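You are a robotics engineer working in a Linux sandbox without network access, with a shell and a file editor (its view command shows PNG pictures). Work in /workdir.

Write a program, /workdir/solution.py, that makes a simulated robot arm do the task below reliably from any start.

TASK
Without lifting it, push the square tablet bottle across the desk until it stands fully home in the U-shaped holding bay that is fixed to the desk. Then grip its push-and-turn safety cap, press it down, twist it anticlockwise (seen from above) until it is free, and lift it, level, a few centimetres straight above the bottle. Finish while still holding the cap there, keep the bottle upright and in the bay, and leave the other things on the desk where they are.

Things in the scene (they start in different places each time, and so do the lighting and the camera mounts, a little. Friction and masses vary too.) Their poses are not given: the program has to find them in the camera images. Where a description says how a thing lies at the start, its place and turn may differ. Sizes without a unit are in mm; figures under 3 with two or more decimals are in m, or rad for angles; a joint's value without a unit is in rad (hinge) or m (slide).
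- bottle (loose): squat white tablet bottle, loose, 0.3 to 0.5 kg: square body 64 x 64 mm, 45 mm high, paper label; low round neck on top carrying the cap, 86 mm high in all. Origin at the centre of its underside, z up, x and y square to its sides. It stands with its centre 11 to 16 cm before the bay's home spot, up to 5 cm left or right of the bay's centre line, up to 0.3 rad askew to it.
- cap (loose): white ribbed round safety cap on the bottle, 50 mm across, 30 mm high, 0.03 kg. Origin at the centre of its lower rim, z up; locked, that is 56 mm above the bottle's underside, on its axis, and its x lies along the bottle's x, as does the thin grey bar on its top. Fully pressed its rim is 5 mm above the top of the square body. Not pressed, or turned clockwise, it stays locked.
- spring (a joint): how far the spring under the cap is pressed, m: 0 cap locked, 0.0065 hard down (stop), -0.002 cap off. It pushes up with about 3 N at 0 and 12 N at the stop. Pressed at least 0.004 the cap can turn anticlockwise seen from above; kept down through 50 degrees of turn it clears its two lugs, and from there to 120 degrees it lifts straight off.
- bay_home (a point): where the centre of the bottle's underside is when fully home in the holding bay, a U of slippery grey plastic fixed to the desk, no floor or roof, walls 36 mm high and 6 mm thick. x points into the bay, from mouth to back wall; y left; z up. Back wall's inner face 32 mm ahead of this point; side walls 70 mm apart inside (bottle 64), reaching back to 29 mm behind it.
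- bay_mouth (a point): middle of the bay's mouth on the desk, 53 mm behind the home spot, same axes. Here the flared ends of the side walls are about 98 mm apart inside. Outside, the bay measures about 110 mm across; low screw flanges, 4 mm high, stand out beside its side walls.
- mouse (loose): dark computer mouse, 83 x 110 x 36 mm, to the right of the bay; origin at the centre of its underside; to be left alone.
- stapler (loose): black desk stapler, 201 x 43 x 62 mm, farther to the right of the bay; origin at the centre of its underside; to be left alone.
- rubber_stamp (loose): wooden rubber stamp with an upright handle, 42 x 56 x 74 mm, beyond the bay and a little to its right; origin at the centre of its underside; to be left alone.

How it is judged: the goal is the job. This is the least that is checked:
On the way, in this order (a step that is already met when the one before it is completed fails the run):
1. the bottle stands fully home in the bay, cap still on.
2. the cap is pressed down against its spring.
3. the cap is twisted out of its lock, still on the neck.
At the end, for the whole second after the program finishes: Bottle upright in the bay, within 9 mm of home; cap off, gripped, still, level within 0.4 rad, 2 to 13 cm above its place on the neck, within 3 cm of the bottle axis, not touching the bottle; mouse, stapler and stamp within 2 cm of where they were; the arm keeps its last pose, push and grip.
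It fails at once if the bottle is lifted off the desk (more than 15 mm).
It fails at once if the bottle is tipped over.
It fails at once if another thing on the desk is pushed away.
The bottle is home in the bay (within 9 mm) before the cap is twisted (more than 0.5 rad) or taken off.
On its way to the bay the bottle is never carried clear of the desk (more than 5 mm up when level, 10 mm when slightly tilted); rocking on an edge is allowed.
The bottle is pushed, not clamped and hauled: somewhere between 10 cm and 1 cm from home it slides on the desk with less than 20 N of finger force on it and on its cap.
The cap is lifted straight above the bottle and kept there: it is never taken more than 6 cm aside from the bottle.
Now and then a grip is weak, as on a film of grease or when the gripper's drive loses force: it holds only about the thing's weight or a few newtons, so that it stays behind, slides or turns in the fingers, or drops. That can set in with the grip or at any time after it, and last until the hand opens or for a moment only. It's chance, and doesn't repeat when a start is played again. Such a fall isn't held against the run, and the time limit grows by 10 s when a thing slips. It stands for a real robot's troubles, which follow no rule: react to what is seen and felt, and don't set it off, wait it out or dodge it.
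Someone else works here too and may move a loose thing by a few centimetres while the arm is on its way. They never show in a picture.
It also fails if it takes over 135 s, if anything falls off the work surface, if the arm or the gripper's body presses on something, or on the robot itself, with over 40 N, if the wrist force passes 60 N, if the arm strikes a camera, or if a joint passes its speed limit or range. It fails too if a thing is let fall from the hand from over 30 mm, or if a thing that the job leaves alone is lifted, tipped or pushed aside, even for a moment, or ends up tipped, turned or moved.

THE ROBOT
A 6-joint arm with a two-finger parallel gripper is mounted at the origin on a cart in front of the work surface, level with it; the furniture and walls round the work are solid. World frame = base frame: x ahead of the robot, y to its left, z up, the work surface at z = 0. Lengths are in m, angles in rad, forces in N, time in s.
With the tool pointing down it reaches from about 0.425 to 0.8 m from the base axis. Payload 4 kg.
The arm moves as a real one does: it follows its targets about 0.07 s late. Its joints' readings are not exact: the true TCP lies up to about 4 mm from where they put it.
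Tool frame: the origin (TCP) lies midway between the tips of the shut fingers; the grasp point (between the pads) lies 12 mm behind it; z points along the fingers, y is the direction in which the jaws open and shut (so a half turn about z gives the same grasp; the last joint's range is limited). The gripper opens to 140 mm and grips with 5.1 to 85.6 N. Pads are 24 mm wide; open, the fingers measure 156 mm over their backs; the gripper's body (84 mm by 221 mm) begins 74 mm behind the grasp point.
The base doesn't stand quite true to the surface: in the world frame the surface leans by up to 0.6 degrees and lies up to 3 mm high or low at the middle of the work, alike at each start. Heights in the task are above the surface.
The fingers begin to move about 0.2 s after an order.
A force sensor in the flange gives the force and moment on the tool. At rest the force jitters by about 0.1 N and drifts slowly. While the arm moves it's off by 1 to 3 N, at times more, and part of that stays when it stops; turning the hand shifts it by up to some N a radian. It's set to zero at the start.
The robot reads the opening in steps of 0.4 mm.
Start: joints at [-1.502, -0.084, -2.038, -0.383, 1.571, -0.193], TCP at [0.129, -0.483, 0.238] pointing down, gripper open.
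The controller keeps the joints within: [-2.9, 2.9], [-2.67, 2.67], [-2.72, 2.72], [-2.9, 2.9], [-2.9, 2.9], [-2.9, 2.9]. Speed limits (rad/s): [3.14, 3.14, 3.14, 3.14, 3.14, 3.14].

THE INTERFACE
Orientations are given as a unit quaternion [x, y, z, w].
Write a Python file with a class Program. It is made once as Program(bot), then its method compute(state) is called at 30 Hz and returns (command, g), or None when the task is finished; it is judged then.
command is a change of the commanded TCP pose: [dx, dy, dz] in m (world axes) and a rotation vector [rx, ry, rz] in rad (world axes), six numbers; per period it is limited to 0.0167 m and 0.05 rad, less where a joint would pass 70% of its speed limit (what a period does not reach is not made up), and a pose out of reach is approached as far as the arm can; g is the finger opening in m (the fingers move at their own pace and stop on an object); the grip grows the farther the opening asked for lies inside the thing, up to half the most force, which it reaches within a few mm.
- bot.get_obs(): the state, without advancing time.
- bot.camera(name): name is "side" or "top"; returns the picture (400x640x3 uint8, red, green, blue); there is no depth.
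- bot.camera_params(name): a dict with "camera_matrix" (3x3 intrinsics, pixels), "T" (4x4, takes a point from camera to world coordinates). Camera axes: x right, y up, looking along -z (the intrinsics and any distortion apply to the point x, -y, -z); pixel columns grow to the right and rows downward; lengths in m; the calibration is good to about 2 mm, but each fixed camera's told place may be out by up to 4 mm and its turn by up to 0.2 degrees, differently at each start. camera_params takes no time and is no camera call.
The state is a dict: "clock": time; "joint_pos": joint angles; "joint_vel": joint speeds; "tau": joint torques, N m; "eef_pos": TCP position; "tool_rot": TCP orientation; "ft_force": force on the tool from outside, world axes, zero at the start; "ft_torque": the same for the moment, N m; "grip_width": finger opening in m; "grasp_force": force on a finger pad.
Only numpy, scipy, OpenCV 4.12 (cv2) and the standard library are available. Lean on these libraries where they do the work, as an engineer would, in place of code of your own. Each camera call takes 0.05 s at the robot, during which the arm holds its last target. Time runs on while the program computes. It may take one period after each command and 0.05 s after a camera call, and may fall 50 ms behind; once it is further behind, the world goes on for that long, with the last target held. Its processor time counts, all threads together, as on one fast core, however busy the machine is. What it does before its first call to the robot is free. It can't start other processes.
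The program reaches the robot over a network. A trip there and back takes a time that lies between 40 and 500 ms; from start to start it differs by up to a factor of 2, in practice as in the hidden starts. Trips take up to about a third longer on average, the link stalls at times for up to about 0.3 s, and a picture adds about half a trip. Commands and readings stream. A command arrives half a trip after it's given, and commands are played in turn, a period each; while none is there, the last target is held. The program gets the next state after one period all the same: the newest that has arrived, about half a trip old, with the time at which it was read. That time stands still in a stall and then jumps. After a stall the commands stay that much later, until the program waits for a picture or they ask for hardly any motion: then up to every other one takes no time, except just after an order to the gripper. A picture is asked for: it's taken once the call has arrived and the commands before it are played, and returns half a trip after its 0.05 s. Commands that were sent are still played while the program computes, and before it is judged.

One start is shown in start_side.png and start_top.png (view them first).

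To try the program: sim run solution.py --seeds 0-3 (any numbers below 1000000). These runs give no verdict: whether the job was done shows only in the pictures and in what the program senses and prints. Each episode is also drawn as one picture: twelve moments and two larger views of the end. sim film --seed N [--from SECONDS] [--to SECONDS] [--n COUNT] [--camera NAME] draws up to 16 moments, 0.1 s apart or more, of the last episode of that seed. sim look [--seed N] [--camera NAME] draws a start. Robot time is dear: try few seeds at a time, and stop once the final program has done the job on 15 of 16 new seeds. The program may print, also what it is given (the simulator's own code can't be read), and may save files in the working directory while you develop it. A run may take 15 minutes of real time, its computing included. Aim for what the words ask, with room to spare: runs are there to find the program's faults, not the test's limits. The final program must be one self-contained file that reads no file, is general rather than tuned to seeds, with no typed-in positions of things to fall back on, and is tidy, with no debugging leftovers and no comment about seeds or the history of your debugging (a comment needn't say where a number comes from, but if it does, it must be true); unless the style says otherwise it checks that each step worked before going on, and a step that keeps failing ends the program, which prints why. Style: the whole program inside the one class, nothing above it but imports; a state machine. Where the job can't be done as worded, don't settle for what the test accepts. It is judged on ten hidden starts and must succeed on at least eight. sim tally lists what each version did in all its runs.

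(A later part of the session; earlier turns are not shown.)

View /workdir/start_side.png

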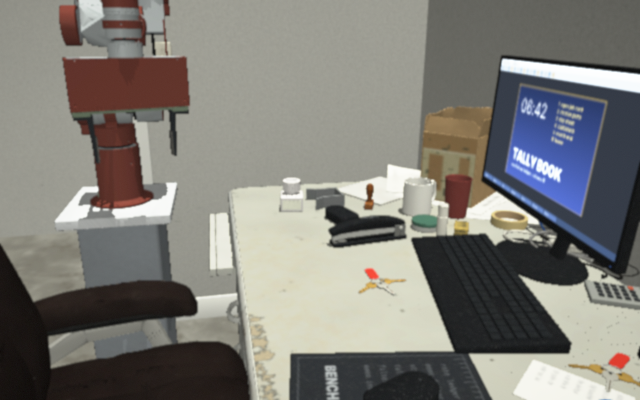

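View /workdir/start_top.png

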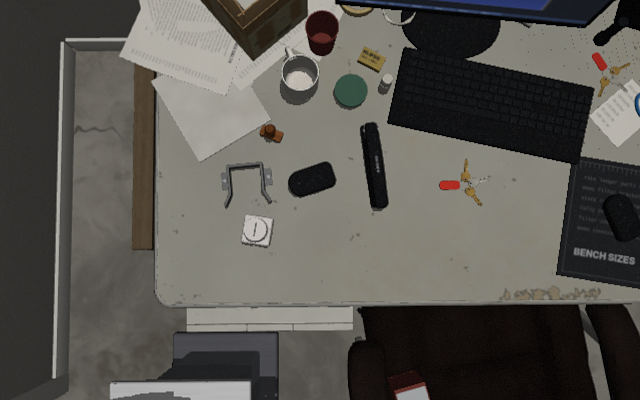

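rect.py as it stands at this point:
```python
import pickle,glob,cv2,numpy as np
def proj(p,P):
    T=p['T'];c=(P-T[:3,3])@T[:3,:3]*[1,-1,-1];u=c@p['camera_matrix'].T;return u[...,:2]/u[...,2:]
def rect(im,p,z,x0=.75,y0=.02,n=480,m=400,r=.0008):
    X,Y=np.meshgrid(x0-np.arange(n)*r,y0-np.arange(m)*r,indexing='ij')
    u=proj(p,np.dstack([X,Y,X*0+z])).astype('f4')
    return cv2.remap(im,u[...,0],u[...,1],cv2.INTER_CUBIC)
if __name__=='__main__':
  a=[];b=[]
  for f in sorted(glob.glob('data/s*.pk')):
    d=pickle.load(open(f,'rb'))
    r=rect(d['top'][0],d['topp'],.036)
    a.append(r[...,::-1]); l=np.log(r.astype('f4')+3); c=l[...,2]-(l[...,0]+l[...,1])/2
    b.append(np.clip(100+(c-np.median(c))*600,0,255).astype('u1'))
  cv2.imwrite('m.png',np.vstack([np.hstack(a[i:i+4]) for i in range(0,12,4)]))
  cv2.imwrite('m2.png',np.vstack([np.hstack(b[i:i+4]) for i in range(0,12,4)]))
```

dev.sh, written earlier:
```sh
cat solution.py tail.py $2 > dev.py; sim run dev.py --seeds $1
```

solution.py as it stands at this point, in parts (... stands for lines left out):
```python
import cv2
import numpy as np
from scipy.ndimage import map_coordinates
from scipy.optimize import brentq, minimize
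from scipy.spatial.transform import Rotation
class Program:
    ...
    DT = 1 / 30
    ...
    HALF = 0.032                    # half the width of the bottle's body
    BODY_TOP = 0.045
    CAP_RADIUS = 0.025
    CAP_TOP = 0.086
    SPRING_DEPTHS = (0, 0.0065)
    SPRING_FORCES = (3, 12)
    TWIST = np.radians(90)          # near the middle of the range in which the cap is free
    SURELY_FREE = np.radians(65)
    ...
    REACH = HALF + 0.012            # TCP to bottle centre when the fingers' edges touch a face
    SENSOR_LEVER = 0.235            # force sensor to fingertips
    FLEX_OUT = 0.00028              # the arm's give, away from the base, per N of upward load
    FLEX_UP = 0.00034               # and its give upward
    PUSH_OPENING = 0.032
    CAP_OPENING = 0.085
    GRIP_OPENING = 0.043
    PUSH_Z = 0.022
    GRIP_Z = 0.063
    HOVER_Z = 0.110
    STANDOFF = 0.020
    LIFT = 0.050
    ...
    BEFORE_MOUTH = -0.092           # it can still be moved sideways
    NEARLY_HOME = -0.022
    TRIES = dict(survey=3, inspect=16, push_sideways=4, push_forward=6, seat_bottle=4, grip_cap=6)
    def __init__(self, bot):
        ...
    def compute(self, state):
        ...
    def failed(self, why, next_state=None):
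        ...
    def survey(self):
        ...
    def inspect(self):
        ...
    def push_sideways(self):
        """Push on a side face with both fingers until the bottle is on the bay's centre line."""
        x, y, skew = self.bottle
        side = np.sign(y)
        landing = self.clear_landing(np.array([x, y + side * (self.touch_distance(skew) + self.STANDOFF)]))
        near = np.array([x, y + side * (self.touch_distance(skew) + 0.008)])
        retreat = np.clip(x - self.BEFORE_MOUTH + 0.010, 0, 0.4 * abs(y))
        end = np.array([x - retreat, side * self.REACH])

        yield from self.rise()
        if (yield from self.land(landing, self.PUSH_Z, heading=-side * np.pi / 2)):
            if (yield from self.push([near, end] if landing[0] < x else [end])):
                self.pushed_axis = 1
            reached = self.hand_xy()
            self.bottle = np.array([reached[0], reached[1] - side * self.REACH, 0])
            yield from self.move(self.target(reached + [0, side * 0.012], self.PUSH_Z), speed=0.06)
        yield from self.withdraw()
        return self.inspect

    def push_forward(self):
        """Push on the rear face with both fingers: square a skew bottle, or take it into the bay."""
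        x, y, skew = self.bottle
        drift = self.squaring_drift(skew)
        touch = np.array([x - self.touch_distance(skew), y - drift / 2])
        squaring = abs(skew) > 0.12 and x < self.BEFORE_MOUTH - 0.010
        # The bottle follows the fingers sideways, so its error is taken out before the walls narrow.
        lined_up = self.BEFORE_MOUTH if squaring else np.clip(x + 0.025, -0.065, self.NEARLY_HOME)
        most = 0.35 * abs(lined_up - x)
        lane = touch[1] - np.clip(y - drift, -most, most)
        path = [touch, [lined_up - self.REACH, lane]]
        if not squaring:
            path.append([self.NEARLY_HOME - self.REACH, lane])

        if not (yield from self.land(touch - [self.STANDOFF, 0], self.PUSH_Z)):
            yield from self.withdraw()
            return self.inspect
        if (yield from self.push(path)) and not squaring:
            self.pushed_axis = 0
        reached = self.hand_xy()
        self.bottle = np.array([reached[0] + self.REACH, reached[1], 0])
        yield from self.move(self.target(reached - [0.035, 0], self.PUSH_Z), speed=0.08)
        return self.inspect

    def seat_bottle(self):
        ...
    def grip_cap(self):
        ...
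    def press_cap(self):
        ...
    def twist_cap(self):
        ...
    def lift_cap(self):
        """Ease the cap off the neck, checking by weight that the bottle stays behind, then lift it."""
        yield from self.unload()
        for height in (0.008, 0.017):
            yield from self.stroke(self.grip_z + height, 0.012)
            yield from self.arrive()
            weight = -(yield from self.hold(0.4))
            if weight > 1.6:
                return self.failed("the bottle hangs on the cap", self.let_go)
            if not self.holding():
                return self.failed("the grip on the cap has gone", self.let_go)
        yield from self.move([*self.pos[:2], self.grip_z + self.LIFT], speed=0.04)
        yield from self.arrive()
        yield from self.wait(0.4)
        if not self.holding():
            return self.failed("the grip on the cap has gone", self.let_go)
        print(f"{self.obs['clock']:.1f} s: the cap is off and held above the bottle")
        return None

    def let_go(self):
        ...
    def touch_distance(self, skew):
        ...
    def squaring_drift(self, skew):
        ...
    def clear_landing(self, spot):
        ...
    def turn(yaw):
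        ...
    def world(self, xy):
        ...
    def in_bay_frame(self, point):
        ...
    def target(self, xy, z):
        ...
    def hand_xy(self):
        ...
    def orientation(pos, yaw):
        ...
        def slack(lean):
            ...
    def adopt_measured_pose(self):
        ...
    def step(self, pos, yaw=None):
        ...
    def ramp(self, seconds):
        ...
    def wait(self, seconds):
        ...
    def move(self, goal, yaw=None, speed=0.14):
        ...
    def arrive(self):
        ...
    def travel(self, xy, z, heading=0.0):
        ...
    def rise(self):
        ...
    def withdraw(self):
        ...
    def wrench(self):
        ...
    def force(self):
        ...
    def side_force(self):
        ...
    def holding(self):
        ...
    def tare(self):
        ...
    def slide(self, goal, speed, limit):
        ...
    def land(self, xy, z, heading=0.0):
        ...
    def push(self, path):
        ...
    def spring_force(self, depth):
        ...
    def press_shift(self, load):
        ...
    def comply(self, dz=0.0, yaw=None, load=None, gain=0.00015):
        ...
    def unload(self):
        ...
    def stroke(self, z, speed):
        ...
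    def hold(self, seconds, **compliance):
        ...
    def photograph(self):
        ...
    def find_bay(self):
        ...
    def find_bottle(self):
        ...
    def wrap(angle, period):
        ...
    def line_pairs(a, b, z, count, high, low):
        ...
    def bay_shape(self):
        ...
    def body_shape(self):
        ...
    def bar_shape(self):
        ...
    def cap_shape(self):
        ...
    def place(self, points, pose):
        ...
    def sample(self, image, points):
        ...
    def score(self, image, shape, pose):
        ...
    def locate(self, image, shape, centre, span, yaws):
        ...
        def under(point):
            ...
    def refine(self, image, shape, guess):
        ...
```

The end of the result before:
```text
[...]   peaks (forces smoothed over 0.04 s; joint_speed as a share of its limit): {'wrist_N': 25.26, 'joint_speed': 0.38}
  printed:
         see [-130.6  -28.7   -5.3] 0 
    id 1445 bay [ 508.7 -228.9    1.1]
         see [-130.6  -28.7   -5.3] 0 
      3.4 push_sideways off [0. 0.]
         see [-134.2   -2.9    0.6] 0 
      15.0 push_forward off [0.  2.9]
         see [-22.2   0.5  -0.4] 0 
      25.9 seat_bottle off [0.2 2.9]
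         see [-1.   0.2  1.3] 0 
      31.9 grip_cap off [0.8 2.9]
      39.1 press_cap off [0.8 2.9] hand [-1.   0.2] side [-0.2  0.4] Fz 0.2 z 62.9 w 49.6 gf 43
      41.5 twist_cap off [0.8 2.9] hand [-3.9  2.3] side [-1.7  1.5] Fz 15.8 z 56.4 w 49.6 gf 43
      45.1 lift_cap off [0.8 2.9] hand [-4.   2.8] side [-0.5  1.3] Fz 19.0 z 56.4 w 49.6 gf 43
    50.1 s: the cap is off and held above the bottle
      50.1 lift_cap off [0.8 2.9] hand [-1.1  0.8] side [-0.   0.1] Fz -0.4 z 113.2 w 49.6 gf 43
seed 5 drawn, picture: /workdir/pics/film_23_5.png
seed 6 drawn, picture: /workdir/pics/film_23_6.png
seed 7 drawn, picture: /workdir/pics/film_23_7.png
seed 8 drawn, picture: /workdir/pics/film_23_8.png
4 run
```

```bash
cd /workdir; sh dev.sh 9-16 | grep -v "drawn\|twist_cap\|press_cap"
```

```text
seed 9: ran (59.12 s, 0.61 s of it while the program computed)
  peaks (forces smoothed over 0.04 s; joint_speed as a share of its limit): {'wrist_N': 25.07, 'joint_speed': 0.49}
  printed:
         see [-126.4   40.2   14.3] 0 
    id 1527 bay [ 519.4 -228.6    0.1]
         see [-126.4   40.1   14.3] 0 
      4.0 push_sideways off [0. 0.]
         see [-129.3   -0.    13.4] 0 
      16.5 push_forward off [0. 0.]
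         see [-85.7  -0.5  -0.3] 0 
      24.7 push_forward off [0. 0.]
         see [-14.6   0.4  -0.6] 0 
      30.0 seat_bottle off [-7.4  0. ]
         see [-0.7  0.2 -0.1] 0 
      36.8 grip_cap off [-5.7  0. ]
      52.2 lift_cap off [-5.7  0. ] hand [-3.6  2.8] side [-0.3  1.5] Fz 17.9 z 56.4 w 49.6 gf 43
    57.4 s: the cap is off and held above the bottle
      57.4 lift_cap off [-5.7  0. ] hand [-0.7  0.9] side [0.1 0.1] Fz -0.0 z 113.3 w 49.6 gf 43
seed 10: ran (51.85 s, 0.4 s of it while the program computed)
  peaks (forces smoothed over 0.04 s; joint_speed as a share of its limit): {'wrist_N': 22.72, 'joint_speed': 0.41}
  printed:
         see [-134.   -38.4   11.5] 0 
    id 1528 bay [ 548.3 -159.3   -5.8]
         see [-134.1  -38.4   11.6] 0 
      4.0 push_sideways off [0. 0.]
         see [-127.2   -0.2    0.1] 0 
      16.2 push_forward off [0.  0.2]
         see [-21.3  -0.3  -0.9] 0 
      26.7 seat_bottle off [-0.7  0.2]
         see [-0.8 -0.5 -0. ] 0 
      31.8 grip_cap off [-1.4  0.2]
      45.1 lift_cap off [-1.4  0.3] hand [-4.2  1.1] side [0.1 0.8] Fz 15.5 z 56.3 w 49.6 gf 43
    50.2 s: the cap is off and held above the bottle
      50.2 lift_cap off [-1.4  0.3] hand [-0.9 -0.1] side [-0.3  0.1] Fz -1.3 z 113.0 w 49.6 gf 43
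seed 11: ran (54.3 s, 0.33 s of it while the program computed)
  peaks (forces smoothed over 0.04 s; joint_speed as a share of its limit): {'wrist_N': 19.95, 'joint_speed': 0.46}
  printed:
         see [-148.3   42.9  -12.4] 0 
    id 1529 bay [ 549.3 -246.7  -24.4]
         see [-148.3   42.9  -12.4] 0 
      4.5 push_sideways off [0. 0.]
         see [-140.6   -5.    -0.1] 0 
      17.0 push_forward off [0. 5.]
         see [-25.1   0.3   0.1] 0 
      28.1 seat_bottle off [3.1 5. ]
         see [-0.3 -0.2  0.5] 0 
      34.0 grip_cap off [2.9 5. ]
      47.4 lift_cap off [2.9 4.8] hand [-3.8  0.3] side [ 1.4 -0.5] Fz 14.9 z 56.5 w 49.6 gf 43
    52.6 s: the cap is off and held above the bottle
      52.6 lift_cap off [2.9 4.8] hand [-0.3 -0.2] side [-0.  0.] Fz -0.7 z 113.2 w 49.6 gf 43
seed 12: ran (57.37 s, 0.71 s of it while the program computed)
  peaks (forces smoothed over 0.04 s; joint_speed as a share of its limit): {'wrist_N': 23.46, 'joint_speed': 0.41}
  printed:
         see [-140.5  -28.4  -12.9] 0 
    id 1531 bay [ 607.1 -183.2   -8.5]
         see [-140.5  -28.5  -13. ] 0 
      4.8 push_sideways off [0. 0.]
         see [-148.5    0.6    0.1] 0 
      17.2 push_forward off [ 0.  -0.6]
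         see [-20.5   0.2  -1.2] 0 
      29.3 seat_bottle off [-1.5 -0.6]
         see [-0.2 -0.4  0.2] 0 
      36.0 grip_cap off [-1.2 -0.6]
      49.9 lift_cap off [-1.2 -0.6] hand [-3.6  0.8] side [1.3 0.1] Fz 14.2 z 56.5 w 49.6 gf 43
    55.6 s: the cap is off and held above the bottle
      55.6 lift_cap off [-1.2 -0.6] hand [-0.1 -0.3] side [-0.3 -0.1] Fz -0.7 z 113.1 w 49.6 gf 43
seed 13: ran (53.98 s, 0.31 s of it while the program computed)
  peaks (forces smoothed over 0.04 s; joint_speed as a share of its limit): {'wrist_N': 22.07, 'joint_speed': 0.44}
  printed:
         see [-152.    41.4  -16.6] 0 
    id 1559 bay [ 575.4 -135.7  -24.6]
         see [-152.    41.4  -16.5] 0 
      5.2 push_sideways off [0. 0.]
         see [-141.9   -0.8    0.3] 0 
      17.6 push_forward off [0.  0.8]
         see [-18.3   0.2  -0.1] 0 
      28.8 seat_bottle off [-3.7  0.8]
         see [-0.5 -0.2  0.9] 0 
      34.1 grip_cap off [-3.9  0.8]
      47.4 lift_cap off [-3.9  0.8] hand [-4.  -0.4] side [ 0.7 -0.3] Fz 15.6 z 56.5 w 49.6 gf 43
    52.4 s: the cap is off and held above the bottle
      52.4 lift_cap off [-3.9  0.8] hand [-0.5 -0.3] side [-0.1  0.1] Fz -0.5 z 113.1 w 49.6 gf 43
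seed 14: ran (47.73 s, 0.45 s of it while the program computed)
  peaks (forces smoothed over 0.04 s; joint_speed as a share of its limit): {'wrist_N': 23.78, 'joint_speed': 0.29}
  printed:
         see [-129.5    3.2    8. ] 0 
    id 1567 bay [546.6 -97.5  -5.9]
         see [-129.6    3.3    7.2] 0 
      4.9 push_forward off [0. 0.]
         see [-92.9   0.6  -0.2] 0 
      13.5 push_forward off [0. 0.]
         see [-23.5  -0.4  -0.1] 0 
      19.1 seat_bottle off [1.5 0. ]
         see [-1.5 -0.2 -0.7] 0 
      25.1 grip_cap off [2.2 0. ]
      40.6 lift_cap off [ 2.2 -0.1] hand [-5.1  0.6] side [-1.1  0.4] Fz 18.5 z 56.4 w 49.6 gf 43
    46.0 s: the cap is off and held above the bottle
      46.0 lift_cap off [ 2.2 -0.1] hand [-1.6 -0.3] side [-0.  0.] Fz -0.6 z 113.2 w 49.6 gf 43
seed 15: ran (57.64 s, 0.39 s of it while the program computed)
  peaks (forces smoothed over 0.04 s; joint_speed as a share of its limit): {'wrist_N': 23.73, 'joint_speed': 0.46}
  printed:
         see [-131.4  -39.2   -4.9] 0 
    id 1575 bay [586.5 -69.9 -26.1]
         see [-131.5  -39.1   -5. ] 0 
      5.6 push_sideways off [0. 0.]
         see [-134.6    0.6    0.6] 0 
      18.3 push_forward off [ 0.  -0.6]
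         see [-21.8   0.8  -0.5] 0 
      29.8 seat_bottle off [-0.2 -0.6]
         see [-0.   1.2  0.2] 0 
      36.4 grip_cap off [ 0.  -0.6]
      50.2 lift_cap off [ 0.  -0.8] hand [-3.6  0.3] side [ 1.2 -0.2] Fz 14.9 z 56.4 w 49.6 gf 43
    55.9 s: the cap is off and held above the bottle
      55.9 lift_cap off [ 0.  -0.8] hand [0. 1.] side [-0.2  0.2] Fz -1.0 z 112.9 w 49.6 gf 43
seed 16: ran (54.61 s, 0.46 s of it while the program computed)
  peaks (forces smoothed over 0.04 s; joint_speed as a share of its limit): {'wrist_N': 19.68, 'joint_speed': 0.41}
  printed:
         see [-130.7  -48.4   12.2] 0 
    id 1578 bay [ 630.9 -191.8   -5.1]
         see [-130.9  -48.4   12.3] 0 
      4.4 push_sideways off [0. 0.]
         see [-123.7   -5.3    0.3] 0 
      17.3 push_forward off [0.  5.3]
         see [-23.   0.  -1.] 0 
      28.1 seat_bottle off [1.  5.3]
         see [-0.4 -0.4  0.9] 0 
      33.8 grip_cap off [0.4 5.3]
      47.5 lift_cap off [0.4 5.3] hand [-3.6  0.9] side [1.6 0.7] Fz 13.9 z 56.5 w 49.6 gf 43
    52.9 s: the cap is off and held above the bottle
      52.9 lift_cap off [0.4 5.3] hand [-0.2 -0.3] side [-0.4  0.6] Fz -0.3 z 113.1 w 49.6 gf 43
8 run
```

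```bash
cd /workdir; cat > moved.py <<'E'
import pickle,glob,cv2,numpy as np,sys
out=[]
for f in sorted(glob.glob('logs/*.pk'))[-20:]:
    log,p=pickle.load(open(f,'rb')); a,b=p[0][1],p[-1][1]
    o=np.dstack([b.mean(2),b.mean(2),a.mean(2)]).astype('u1')[70:300,170:490].copy();cv2.putText(o,f[5:-3],(5,15),0,.5,(0,255,0));out.append(o)
while len(out)%5: out.append(out[0]*0)
cv2.imwrite('m.png',np.vstack([np.hstack(out[i:i+5]) for i in range(0,len(out),5)]))
E
python3 moved.py
python3 - <<'E'
s=open('/workdir/solution.py').read()
s=s.replace('''        landing = self.clear_landing(np.array([x, y + side * (self.touch_distance(skew) + self.STANDOFF)]))
        near = np.array([x, y + side * (self.touch_distance(skew) + 0.008)])
        retreat = np.clip(x - self.BEFORE_MOUTH + 0.010, 0, 0.4 * abs(y))
        end = np.array([x - retreat, side * self.REACH])
''','''        touch = np.array([x - side * 0.75 * self.squaring_drift(skew), y + side * self.touch_distance(skew)])
        landing = self.clear_landing(touch + [0, side * self.STANDOFF])
        near = touch + [0, side * 0.008]
        retreat = np.clip(touch[0] - self.BEFORE_MOUTH + 0.010, 0, 0.4 * abs(y))
        end = np.array([touch[0] - retreat, side * self.REACH])
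''').replace("if landing[0] < x else","if landing[0] < touch[0] else").replace("y - drift / 2]","y - 0.75 * drift]").replace("weight > 1.6","weight > 1.9")
open('/workdir/solution.py','w').write(s)
E
cat > inj.py <<'E'

_Q=Program
class Program(_Q):
    fired=None
    def compute(s,st):
        r=super().compute(st)
        if r is None: return r
        if s.bay is not None and not hasattr(s,'mode'):
            s.mode=MODES[int(np.argmin([abs(s.bay[0]*1e3-k)+abs(s.bay[1]*1e3-j) for k,j in KEYS]))]; print('MODE',s.mode)
        n=s.state.__name__
        if s.fired is None and hasattr(s,'mode') and n==s.mode[0]:
            v={'press_cap':s.load,'twist_cap':np.degrees(s.yaw-s.bay[2]),'lift_cap':(s.pos[2]-s.grip_z)*1e3}[n]
            if v>s.mode[1]: s.fired=st['clock']; print('INJECT',s.fired)
        if s.fired is not None and st['clock']<s.fired+s.mode[2]:
            if r[1]>.06: s.fired=-1e3
            else: return r[0],.052
        return r
KEYS=[(519,-229),(548,-159),(575,-136),(547,-97)]
MODES=[('press_cap',5,99),('twist_cap',30,.4),('twist_cap',58,99),('lift_cap',46,.5)]
E
sh dev.sh 9,10,13,14 inj.py | grep -v "push_\|seat_"
```

View /workdir/m.png

```text
seed 9: ran (65.42 s, 0.28 s of it while the program computed)
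  peaks (forces smoothed over 0.04 s; joint_speed as a share of its limit): {'wrist_N': 24.48, 'joint_speed': 0.49}
  printed:
         see [-126.4   40.2   14.3] 0 
    MODE ('press_cap', 5, 99)
    id 1675 bay [ 519.4 -228.6    0.1]
         see [-126.4   40.2   14.3] 0 
         see [-135.3   -1.3    0.4] 0 
         see [-14.9   0.4  -0.7] 0 
         see [-0.6  0.2 -0. ] 0 
      33.9 grip_cap off [-5.7  1.3]
      41.5 press_cap off [-5.7  1.1] hand [-0.7  0.3] side [ 0.3 -1.3] Fz -0.0 z 63.0 w 49.6 gf 43
    INJECT 42.2417
    42.9 s: the fingers slid down the cap
      42.9 let_go off [-5.7  1.1] hand [-2.5  1.3] side [ 0.8 -2.2] Fz 1.4 z 58.9 w 51.1 gf 1
         see [-0.8  1.  -1.2] 2 
      46.1 grip_cap off [-5.7  1.1]
      52.6 press_cap off [-5.7  1.1] hand [-0.8  1. ] side [-0.2  0.4] Fz 0.4 z 62.9 w 49.6 gf 43
      55.0 twist_cap off [-5.7  1.1] hand [-3.8  3. ] side [-2.9  2.2] Fz 17.5 z 56.4 w 49.6 gf 43
      58.5 lift_cap off [-5.7  1.1] hand [-3.9  3.4] side [-1.4  1.3] Fz 18.6 z 56.4 w 49.6 gf 43
    63.8 s: the cap is off and held above the bottle
      63.8 lift_cap off [-5.7  1.1] hand [-0.9  1.4] side [0.  0.1] Fz -0.0 z 113.3 w 49.6 gf 43
seed 10: ran (64.55 s, 0.37 s of it while the program computed)
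  peaks (forces smoothed over 0.04 s; joint_speed as a share of its limit): {'wrist_N': 22.96, 'joint_speed': 0.41}
  printed:
         see [-134.   -38.4   11.5] 0 
    MODE ('twist_cap', 30, 0.4)
    id 1680 bay [ 548.3 -159.3   -5.8]
         see [-134.1  -38.4   11.6] 0 
         see [-128.1   -0.3   -0.1] 0 
         see [-21.4  -0.3  -0.8] 0 
         see [-0.8 -0.7  0.1] 0 
      31.7 grip_cap off [-1.4  0.3]
      39.2 press_cap off [-1.4  0.3] hand [-0.8 -0.7] side [0.3 0.9] Fz -0.1 z 62.8 w 49.6 gf 43
      41.4 twist_cap off [-1.4  0.3] hand [-4.1  0.6] side [-0.8  1.3] Fz 14.4 z 56.2 w 49.6 gf 43
    INJECT 42.4833
    43.0 s: the cap slipped while being turned
      43.0 let_go off [-1.4  0.3] hand [-4.1  0.8] side [ 1.  -0.9] Fz 3.0 z 54.8 w 51.1 gf 0
         see [-3.5 -1.6 -3. ] 33 
      47.0 grip_cap off [-1.4  0.3]
      53.7 press_cap off [-1.4  0.2] hand [-3.6 -1.6] side [-0.  -1.1] Fz 0.0 z 62.9 w 49.6 gf 43
      55.4 twist_cap off [-1.4  0.2] hand [-6.3 -0.6] side [-4.4  0.6] Fz 14.3 z 59.4 w 49.6 gf 43
      58.0 lift_cap off [-1.4  0.2] hand [-6.6  0.3] side [-3.8  3.4] Fz 21.6 z 59.3 w 49.6 gf 43
    62.9 s: the cap is off and held above the bottle
      62.9 lift_cap off [-1.4  0.2] hand [-4.1 -0.5] side [-0.1  0.1] Fz -0.4 z 113.2 w 49.6 gf 43
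seed 13: ran (71.67 s, 0.15 s of it while the program computed)
  peaks (forces smoothed over 0.04 s; joint_speed as a share of its limit): {'wrist_N': 20.74, 'joint_speed': 0.44}
  printed:
         see [-152.    41.4  -16.6] 0 
    MODE ('twist_cap', 58, 99)
    id 1677 bay [ 575.4 -135.7  -24.6]
         see [-152.    41.4  -16.6] 0 
         see [-142.1   -1.     0.4] 0 
         see [-18.2   0.4   0.3] 0 
         see [-0.5 -0.   1. ] 0 
      34.1 grip_cap off [-3.8  1. ]
    41.5 s: the grip on the cap is not firm
      41.5 let_go off [-3.8  1. ]
         see [-0.3  0.2  0.4] 0 
      44.0 grip_cap off [-3.8  1. ]
      50.4 press_cap off [-3.8  0.9] hand [-0.3  0.2] side [-0.5 -0.9] Fz 0.1 z 62.9 w 49.6 gf 43
      52.7 twist_cap off [-3.8  0.9] hand [-3.8 -0. ] side [-2.1 -1.2] Fz 16.2 z 56.4 w 49.6 gf 43
    INJECT 54.35
    54.9 s: the cap slipped while being turned
      54.9 let_go off [-3.8  0.9] hand [-3.8 -0.1] side [ 3.3 -0.5] Fz 2.2 z 54.8 w 51.1 gf 2
         see [-1.6  1.3  1.1] 78 
      59.3 grip_cap off [-3.8  0.9]
      65.9 lift_cap off [-3.8  0.9] hand [-1.6  1.3] side [-0.  -0.1] Fz -0.1 z 62.9 w 50.0 gf 43
    70.1 s: the cap is off and held above the bottle
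      70.1 lift_cap off [-3.8  0.9] hand [-1.6  1.3] side [0.1 0. ] Fz 0.1 z 113.3 w 50.0 gf 43
seed 14: ran (100.23 s, 0.59 s of it while the program computed)
  peaks (forces smoothed over 0.04 s; joint_speed as a share of its limit): {'wrist_N': 22.98, 'joint_speed': 0.4}
  printed:
         see [-129.5    3.2    8. ] 0 
    MODE ('lift_cap', 46, 0.5)
    id 1679 bay [546.6 -97.5  -5.9]
         see [-129.6    3.3    7.1] 0 
         see [-92.9   0.4   0.1] 0 
         see [-23.6   0.1  -1. ] 0 
         see [-1.4  0.4 -0.8] 0 
      25.2 grip_cap off [2.2 0. ]
      34.7 press_cap off [ 2.2 -0.2] hand [-1.5  0.4] side [ 0.1 -1.4] Fz -0.4 z 62.9 w 49.6 gf 43
      37.0 twist_cap off [ 2.2 -0.2] hand [-4.9  0.9] side [-1.2 -0.9] Fz 14.9 z 56.4 w 49.6 gf 43
      40.7 lift_cap off [ 2.2 -0.2] hand [-5.1  0.9] side [-0.4 -0.9] Fz 17.2 z 56.5 w 49.6 gf 43
    INJECT 45.0833
    46.1 s: the grip on the cap has gone
      46.1 let_go off [ 2.2 -0.2] hand [-1.6 -0.2] side [0.  0.1] Fz -0.2 z 113.2 w 51.8 gf 0
         see [-2.6  2.7  0.3] 106 
      51.3 grip_cap off [ 2.2 -0.2]
    57.9 s: the grip on the cap is not firm
      57.9 let_go off [ 2.2 -0.2]
         see [-2.9  0.8 -0.1] 109 
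      60.6 grip_cap off [ 2.2 -0.2]
    67.5 s: the grip on the cap is not firm
      67.5 let_go off [ 2.2 -0.2]
         see [-2.8 -1.3  0. ] 95 
      70.1 grip_cap off [ 2.2 -0.2]
    76.9 s: the grip on the cap is not firm
      76.9 let_go off [ 2.2 -0.2]
         see [-3.3 -1.9  0.5] 98 
      79.6 grip_cap off [ 2.2 -0.2]
    86.3 s: the grip on the cap is not firm
      86.3 let_go off [ 2.2 -0.2]
         see [-3.1 -2.8  0.6] 102 
      89.0 grip_cap off [ 2.2 -0.2]
    95.8 s: the grip on the cap is not firm
      95.8 let_go off [ 2.2 -0.2]
         see [-3.4 -2.4  1. ] 102 
    Giving up at grip_cap: the grip on the cap is not firm
seed 9 drawn, picture: /workdir/pics/film_35_9.png
seed 10 drawn, picture: /workdir/pics/film_35_10.png
seed 13 drawn, picture: /workdir/pics/film_35_13.png
seed 14 drawn, picture: /workdir/pics/film_35_14.png
4 run
```

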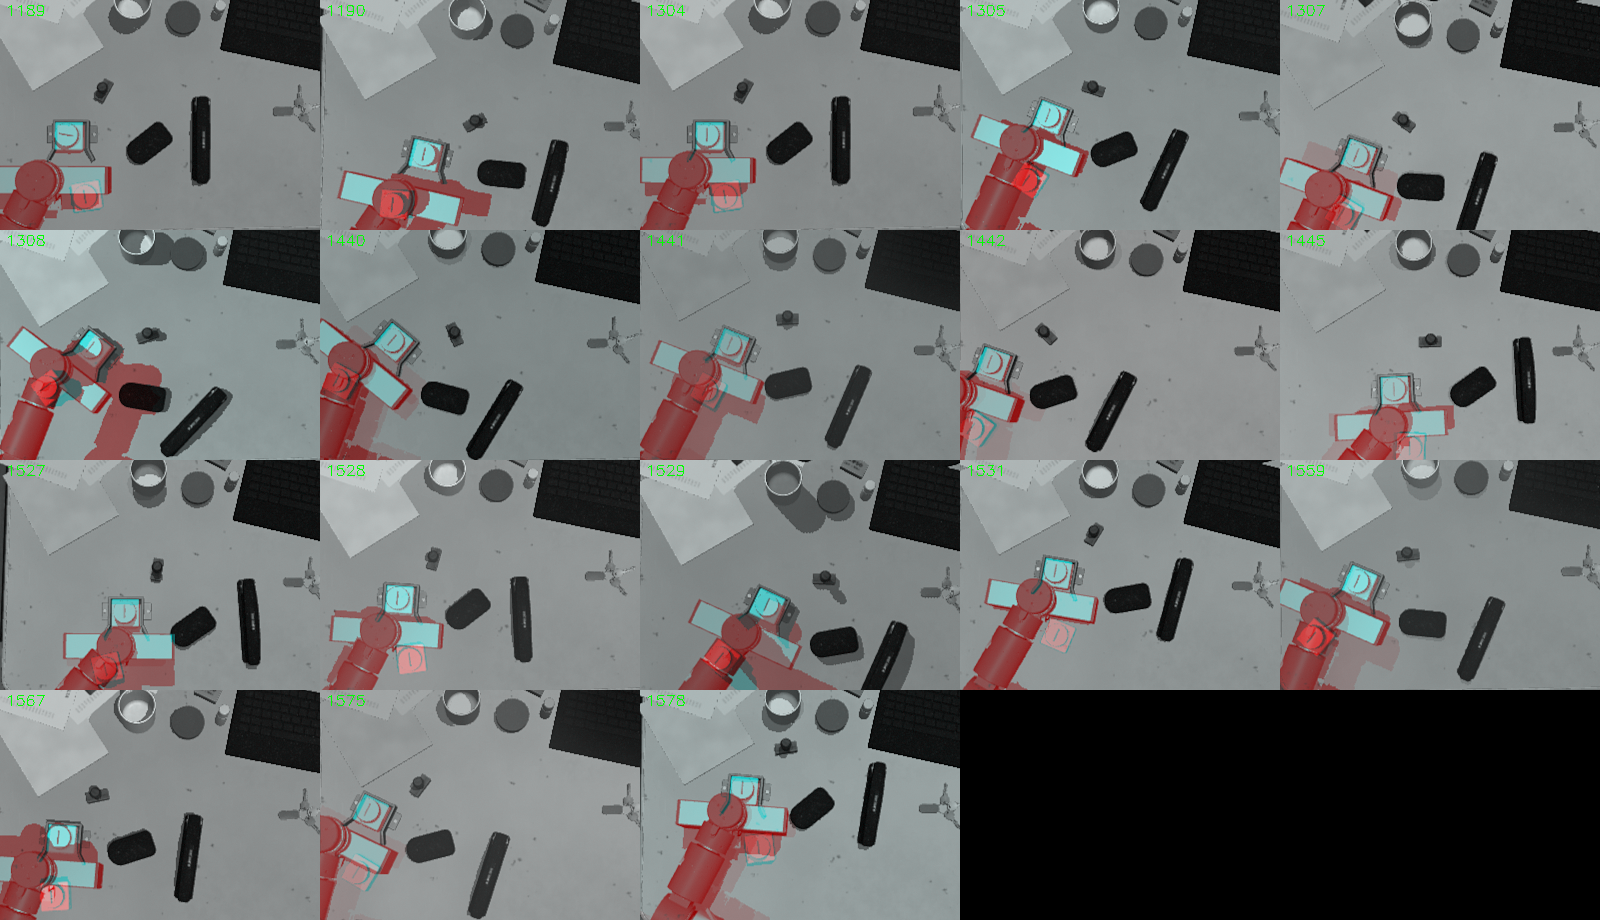

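```bash
cd /workdir; python3 plot.py 1679 42 78; cp m.png m2.png; sim film --seed 14 --from 44.8 --to 58 --n 4 --camera side; python3 -c "
import pickle,cv2,numpy as np
from rect import proj
log,p=pickle.load(open('logs/1679.pk','rb'));b=log[-1][6]
u=proj(p[0][2],np.r_[b[:2],.06]).astype(int)
cv2.imwrite('m.png',np.hstack([cv2.resize(q[1][u[1]-30:u[1]+30,u[0]-30:u[0]+30,::-1],None,fx=6,fy=6,interpolation=cv2.INTER_CUBIC) for q in p[4:9]]))"
```

View /workdir/m2.png

View /workdir/m.png

View /workdir/pics/film_35_14.png

```text
picture: /workdir/pics/part_0_14.png
```

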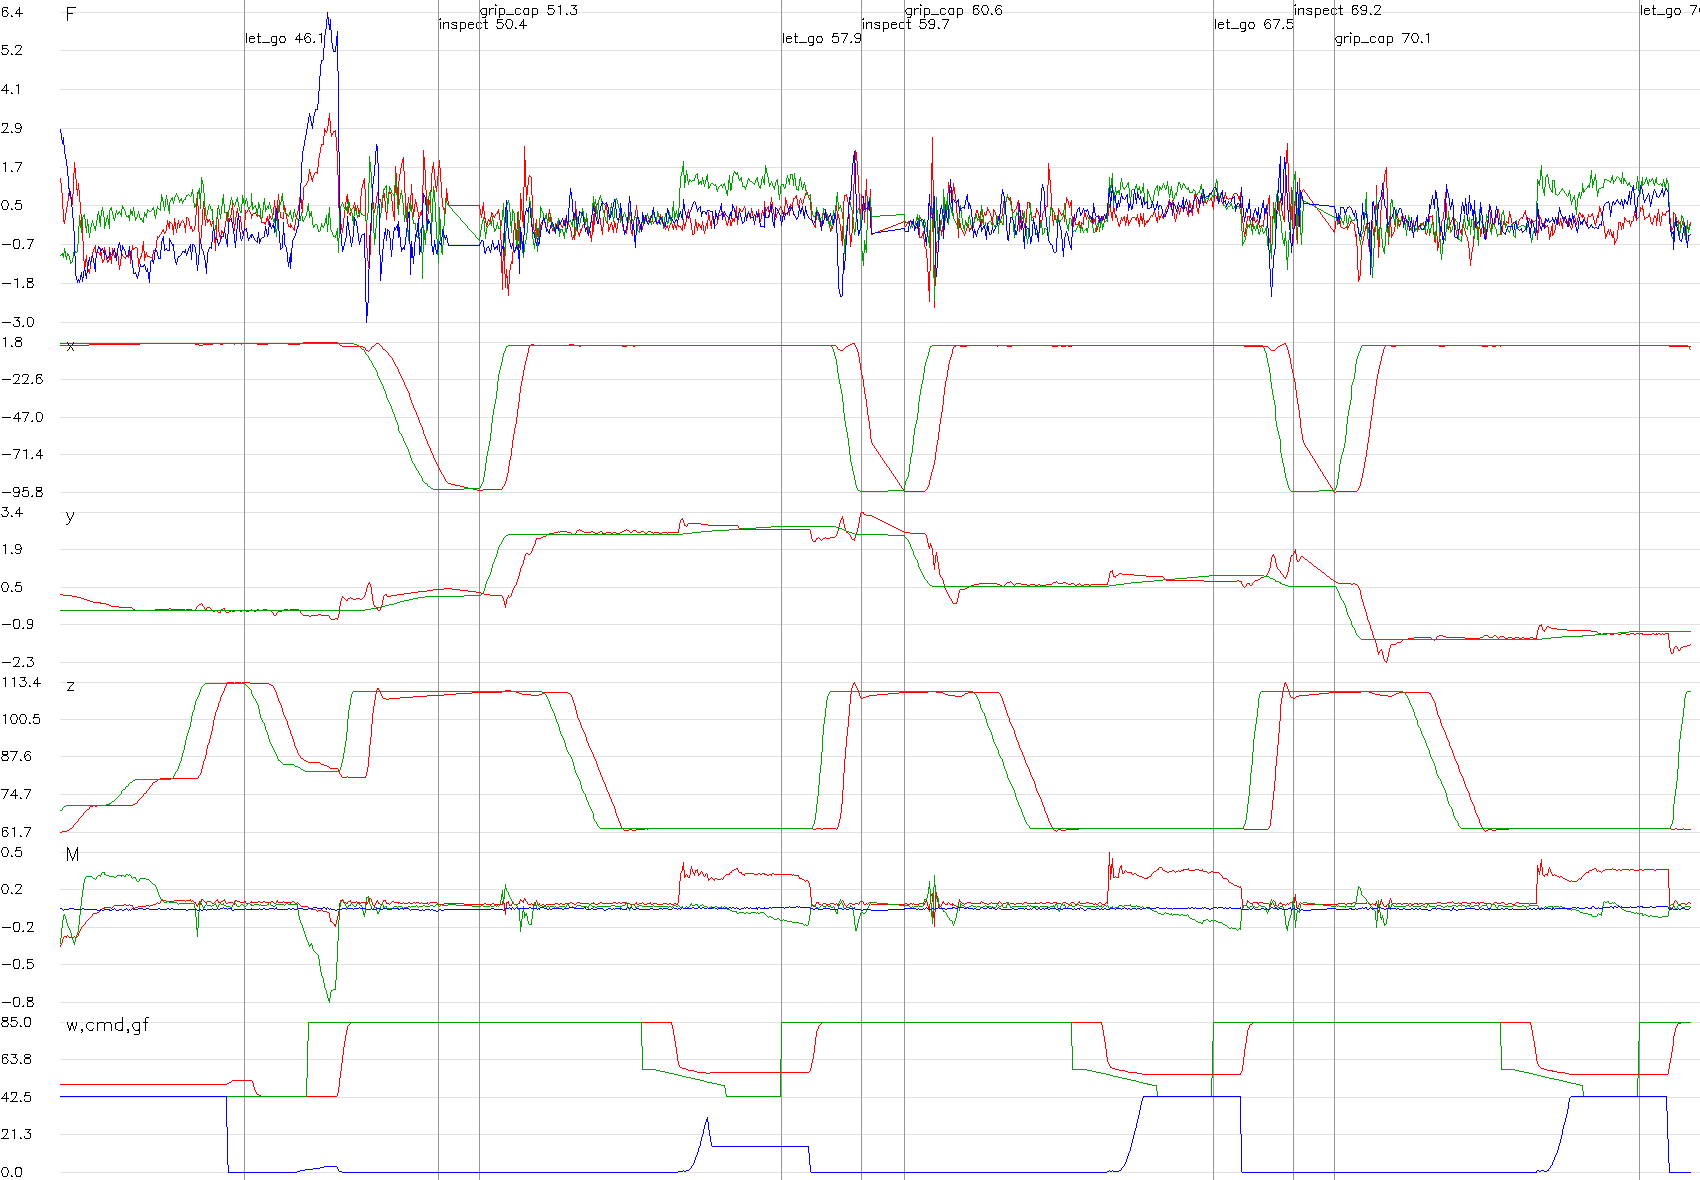

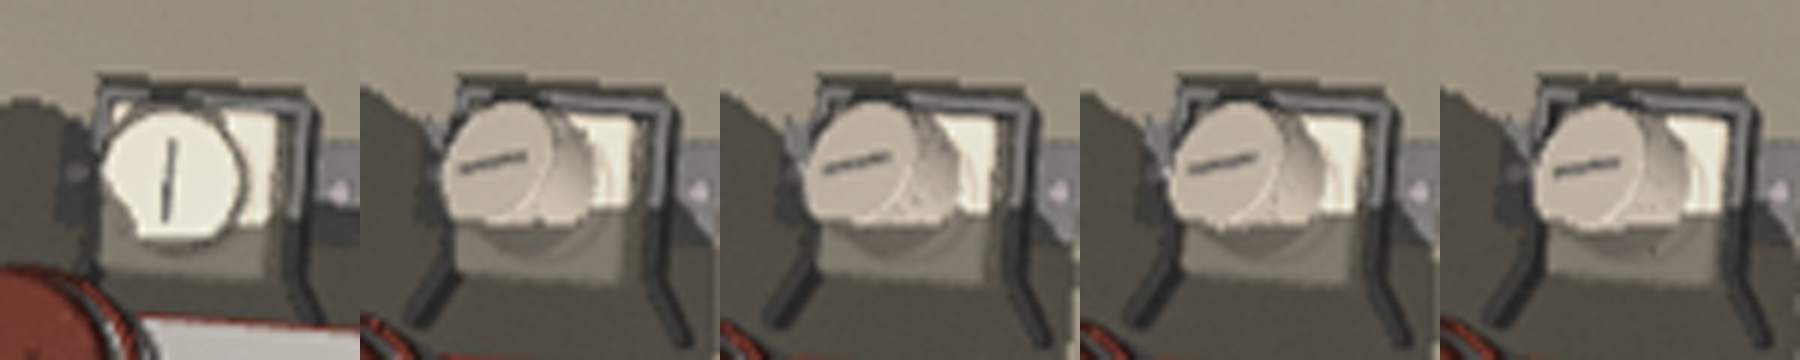

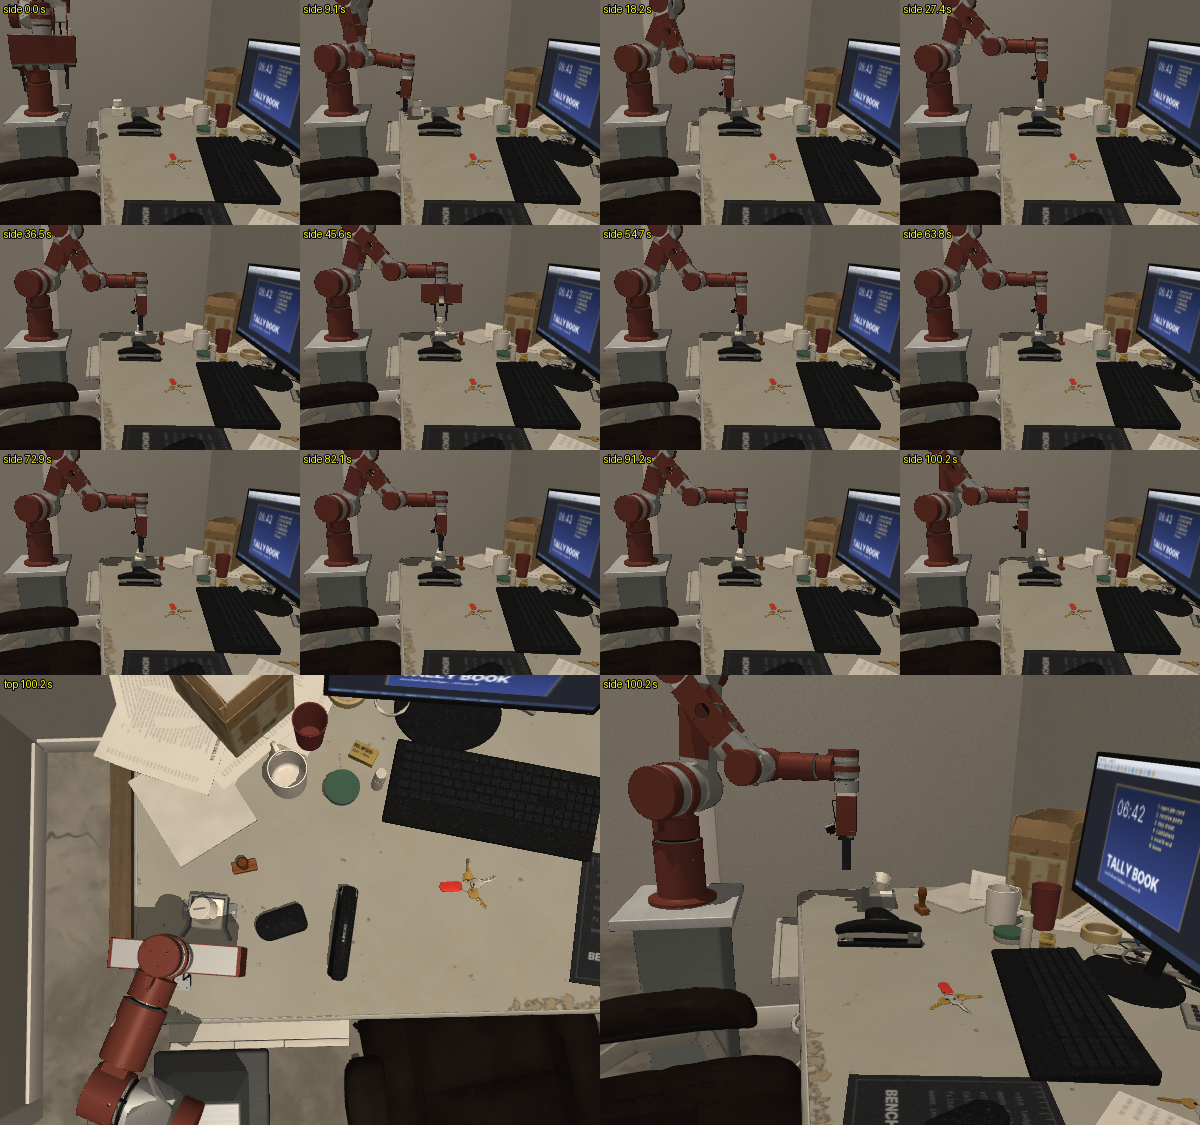

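```bash
cd /workdir; sim film --seed 14 --from 45.0 --to 49.5 --n 16 --camera side; python3 -c "
import cv2,glob,os,numpy as np
f=max(glob.glob('pics/part*'),key=os.path.getmtime);im=cv2.imread(f);print(im.shape)
h,w=im.shape[0]//4,im.shape[1]//4
cv2.imwrite('m.png',np.vstack([np.hstack([cv2.resize(im[i*h+int(.33*h):i*h+int(.56*h),j*w+int(.40*w):j*w+int(.54*w)],(300,370),interpolation=cv2.INTER_CUBIC) for j in range(4)]) for i in range(4)]))"
```

View /workdir/m.png

```text
picture: /workdir/pics/part_1_14.png
(900, 1200, 3)
```

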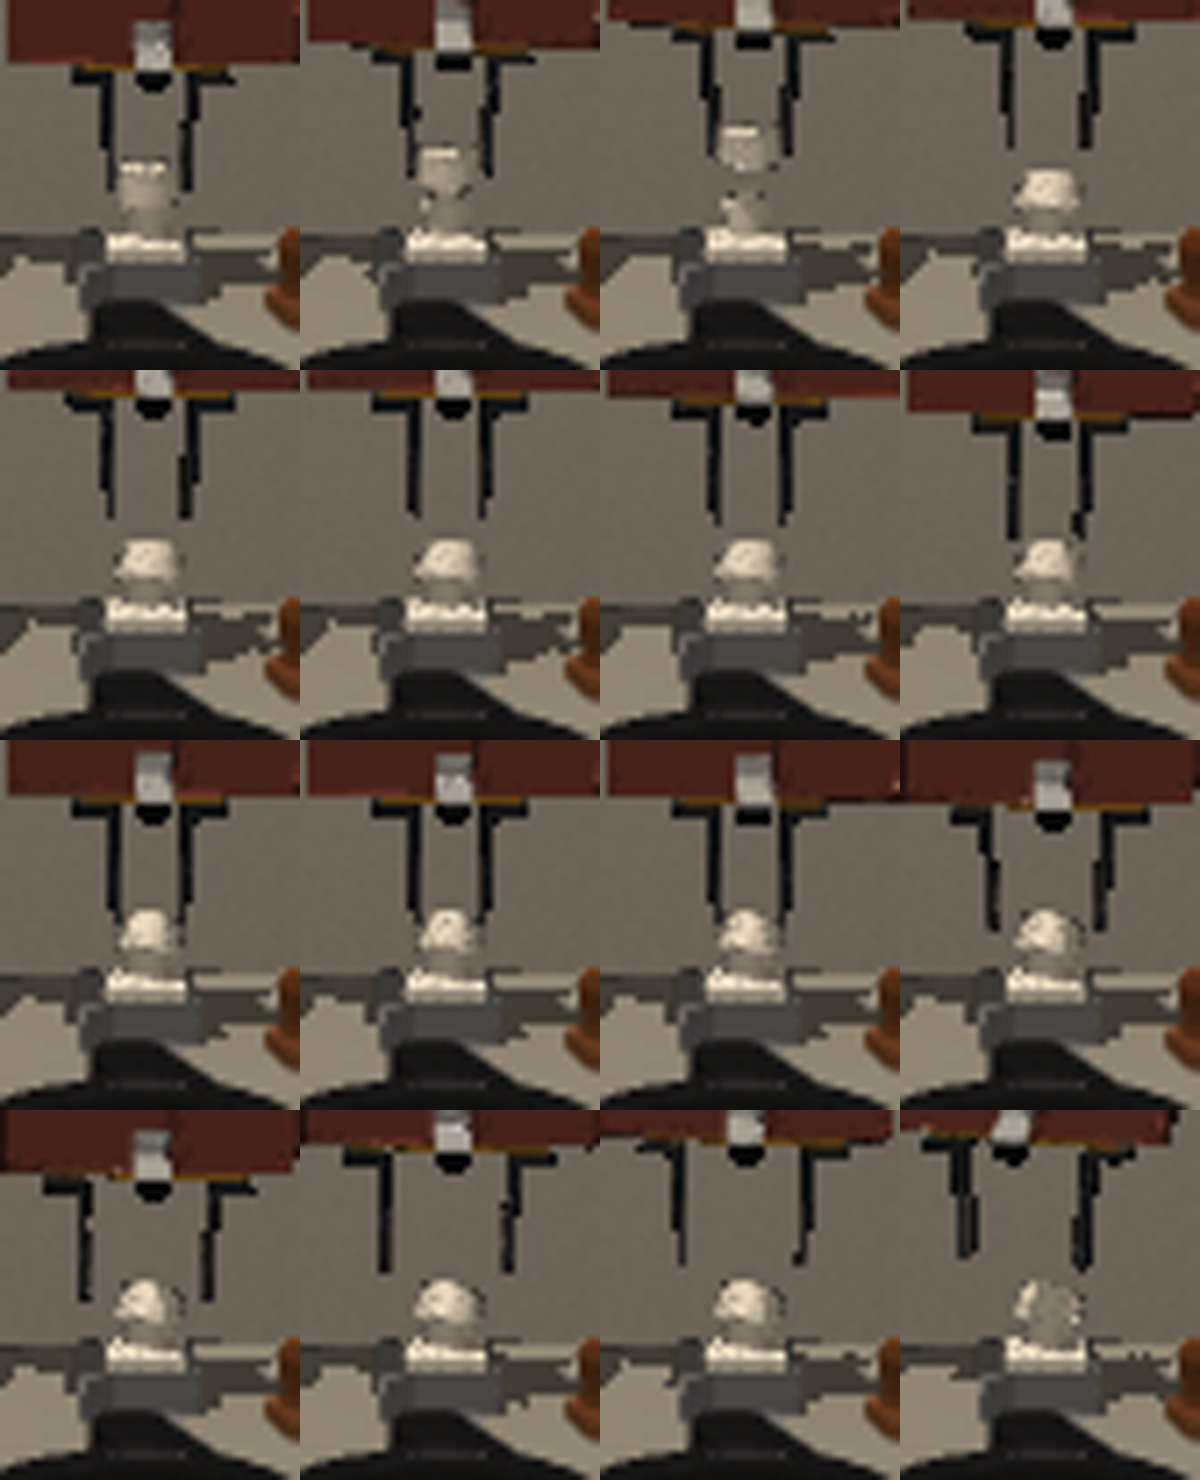

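```bash
cd /workdir; cat > t.py <<'E'
import pickle,numpy as np,glob
from solution import Program
np.set_printoptions(precision=1,suppress=True)
class B:
    def camera(s,n): return s.im
    def camera_params(s,n): return s.p
b=B()
for f in sorted(glob.glob('logs/*.pk')):
  log,p=pickle.load(open(f,'rb'));P=Program(b);P.bay=log[-1][6];o=[]
  for t,b.im,b.p in p:
    list(P.photograph());P.find_bottle();body=np.r_[P.world(P.bottle[:2]),P.bay[2]+P.bottle[2]]
    yaws=P.bay[2]+np.radians(np.arange(-90,90,6))
    c,sc=P.locate(P.brightness,P.cap_shape(),body[:2],(.019,.019),yaws)
    o.append([*(P.in_bay_frame(c)-P.bottle[:2])*1e3,10*P.score(P.brightness,P.bar_shape(),c),10*P.score(P.brightness,P.body_shape(),body)])
  o=np.array(o);print(f,'maxd %.1f'%np.hypot(o[:,0],o[:,1]).max(),o[:,2:].min(0))
  if '1679' in f: print(o)
E
python3 t.py
```

```text
logs/1189.pk maxd 2.2 [8.3 7.5]
logs/1190.pk maxd 1.3 [9.  7.3]
logs/1304.pk maxd 1.8 [8.3 7.5]
logs/1305.pk maxd 1.8 [8.2 8.4]
logs/1307.pk maxd 1.4 [7.4 7. ]
logs/1308.pk maxd 1.6 [7.6 5.6]
logs/1440.pk maxd 1.3 [8.5 7.9]
logs/1441.pk maxd 1.4 [6.2 6.9]
logs/1442.pk maxd 1.2 [7.4 6.8]
logs/1445.pk maxd 1.8 [5.  6.4]
logs/1527.pk maxd 1.1 [5.2 6.4]
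logs/1528.pk maxd 1.7 [7.9 8.1]
logs/1529.pk maxd 1.5 [8.6 7.5]
logs/1531.pk maxd 1.0 [8.2 6.4]
logs/1559.pk maxd 1.3 [8.5 8.8]
logs/1567.pk maxd 2.2 [8.7 8.4]
logs/1575.pk maxd 1.0 [6.1 6.7]
logs/1578.pk maxd 1.1 [8.2 7.2]
logs/1675.pk maxd 1.1 [5.3 6.4]
logs/1677.pk maxd 1.2 [8.5 8.8]
logs/1679.pk maxd 15.2 [6.4 7.3]
[[ 0.6  0.1  8.8  8.5]
 [ 0.6  0.2  8.7  8.5]
 [ 1.   0.6  8.9  8.7]
 [ 2.   0.9  8.8  8.6]
 [ 1.7  0.7  9.1  8.3]
 [ 7.6 11.2  7.5  7.7]
 [ 7.8 13.   7.2  7.3]
 [ 7.8 11.   7.4  7.5]
 [ 7.5  6.4  6.4  7.8]
 [ 6.9  7.5  7.   7.9]
 [ 6.8  7.1  7.2  8. ]]
logs/1680.pk maxd 1.7 [7.9 8.1]
```

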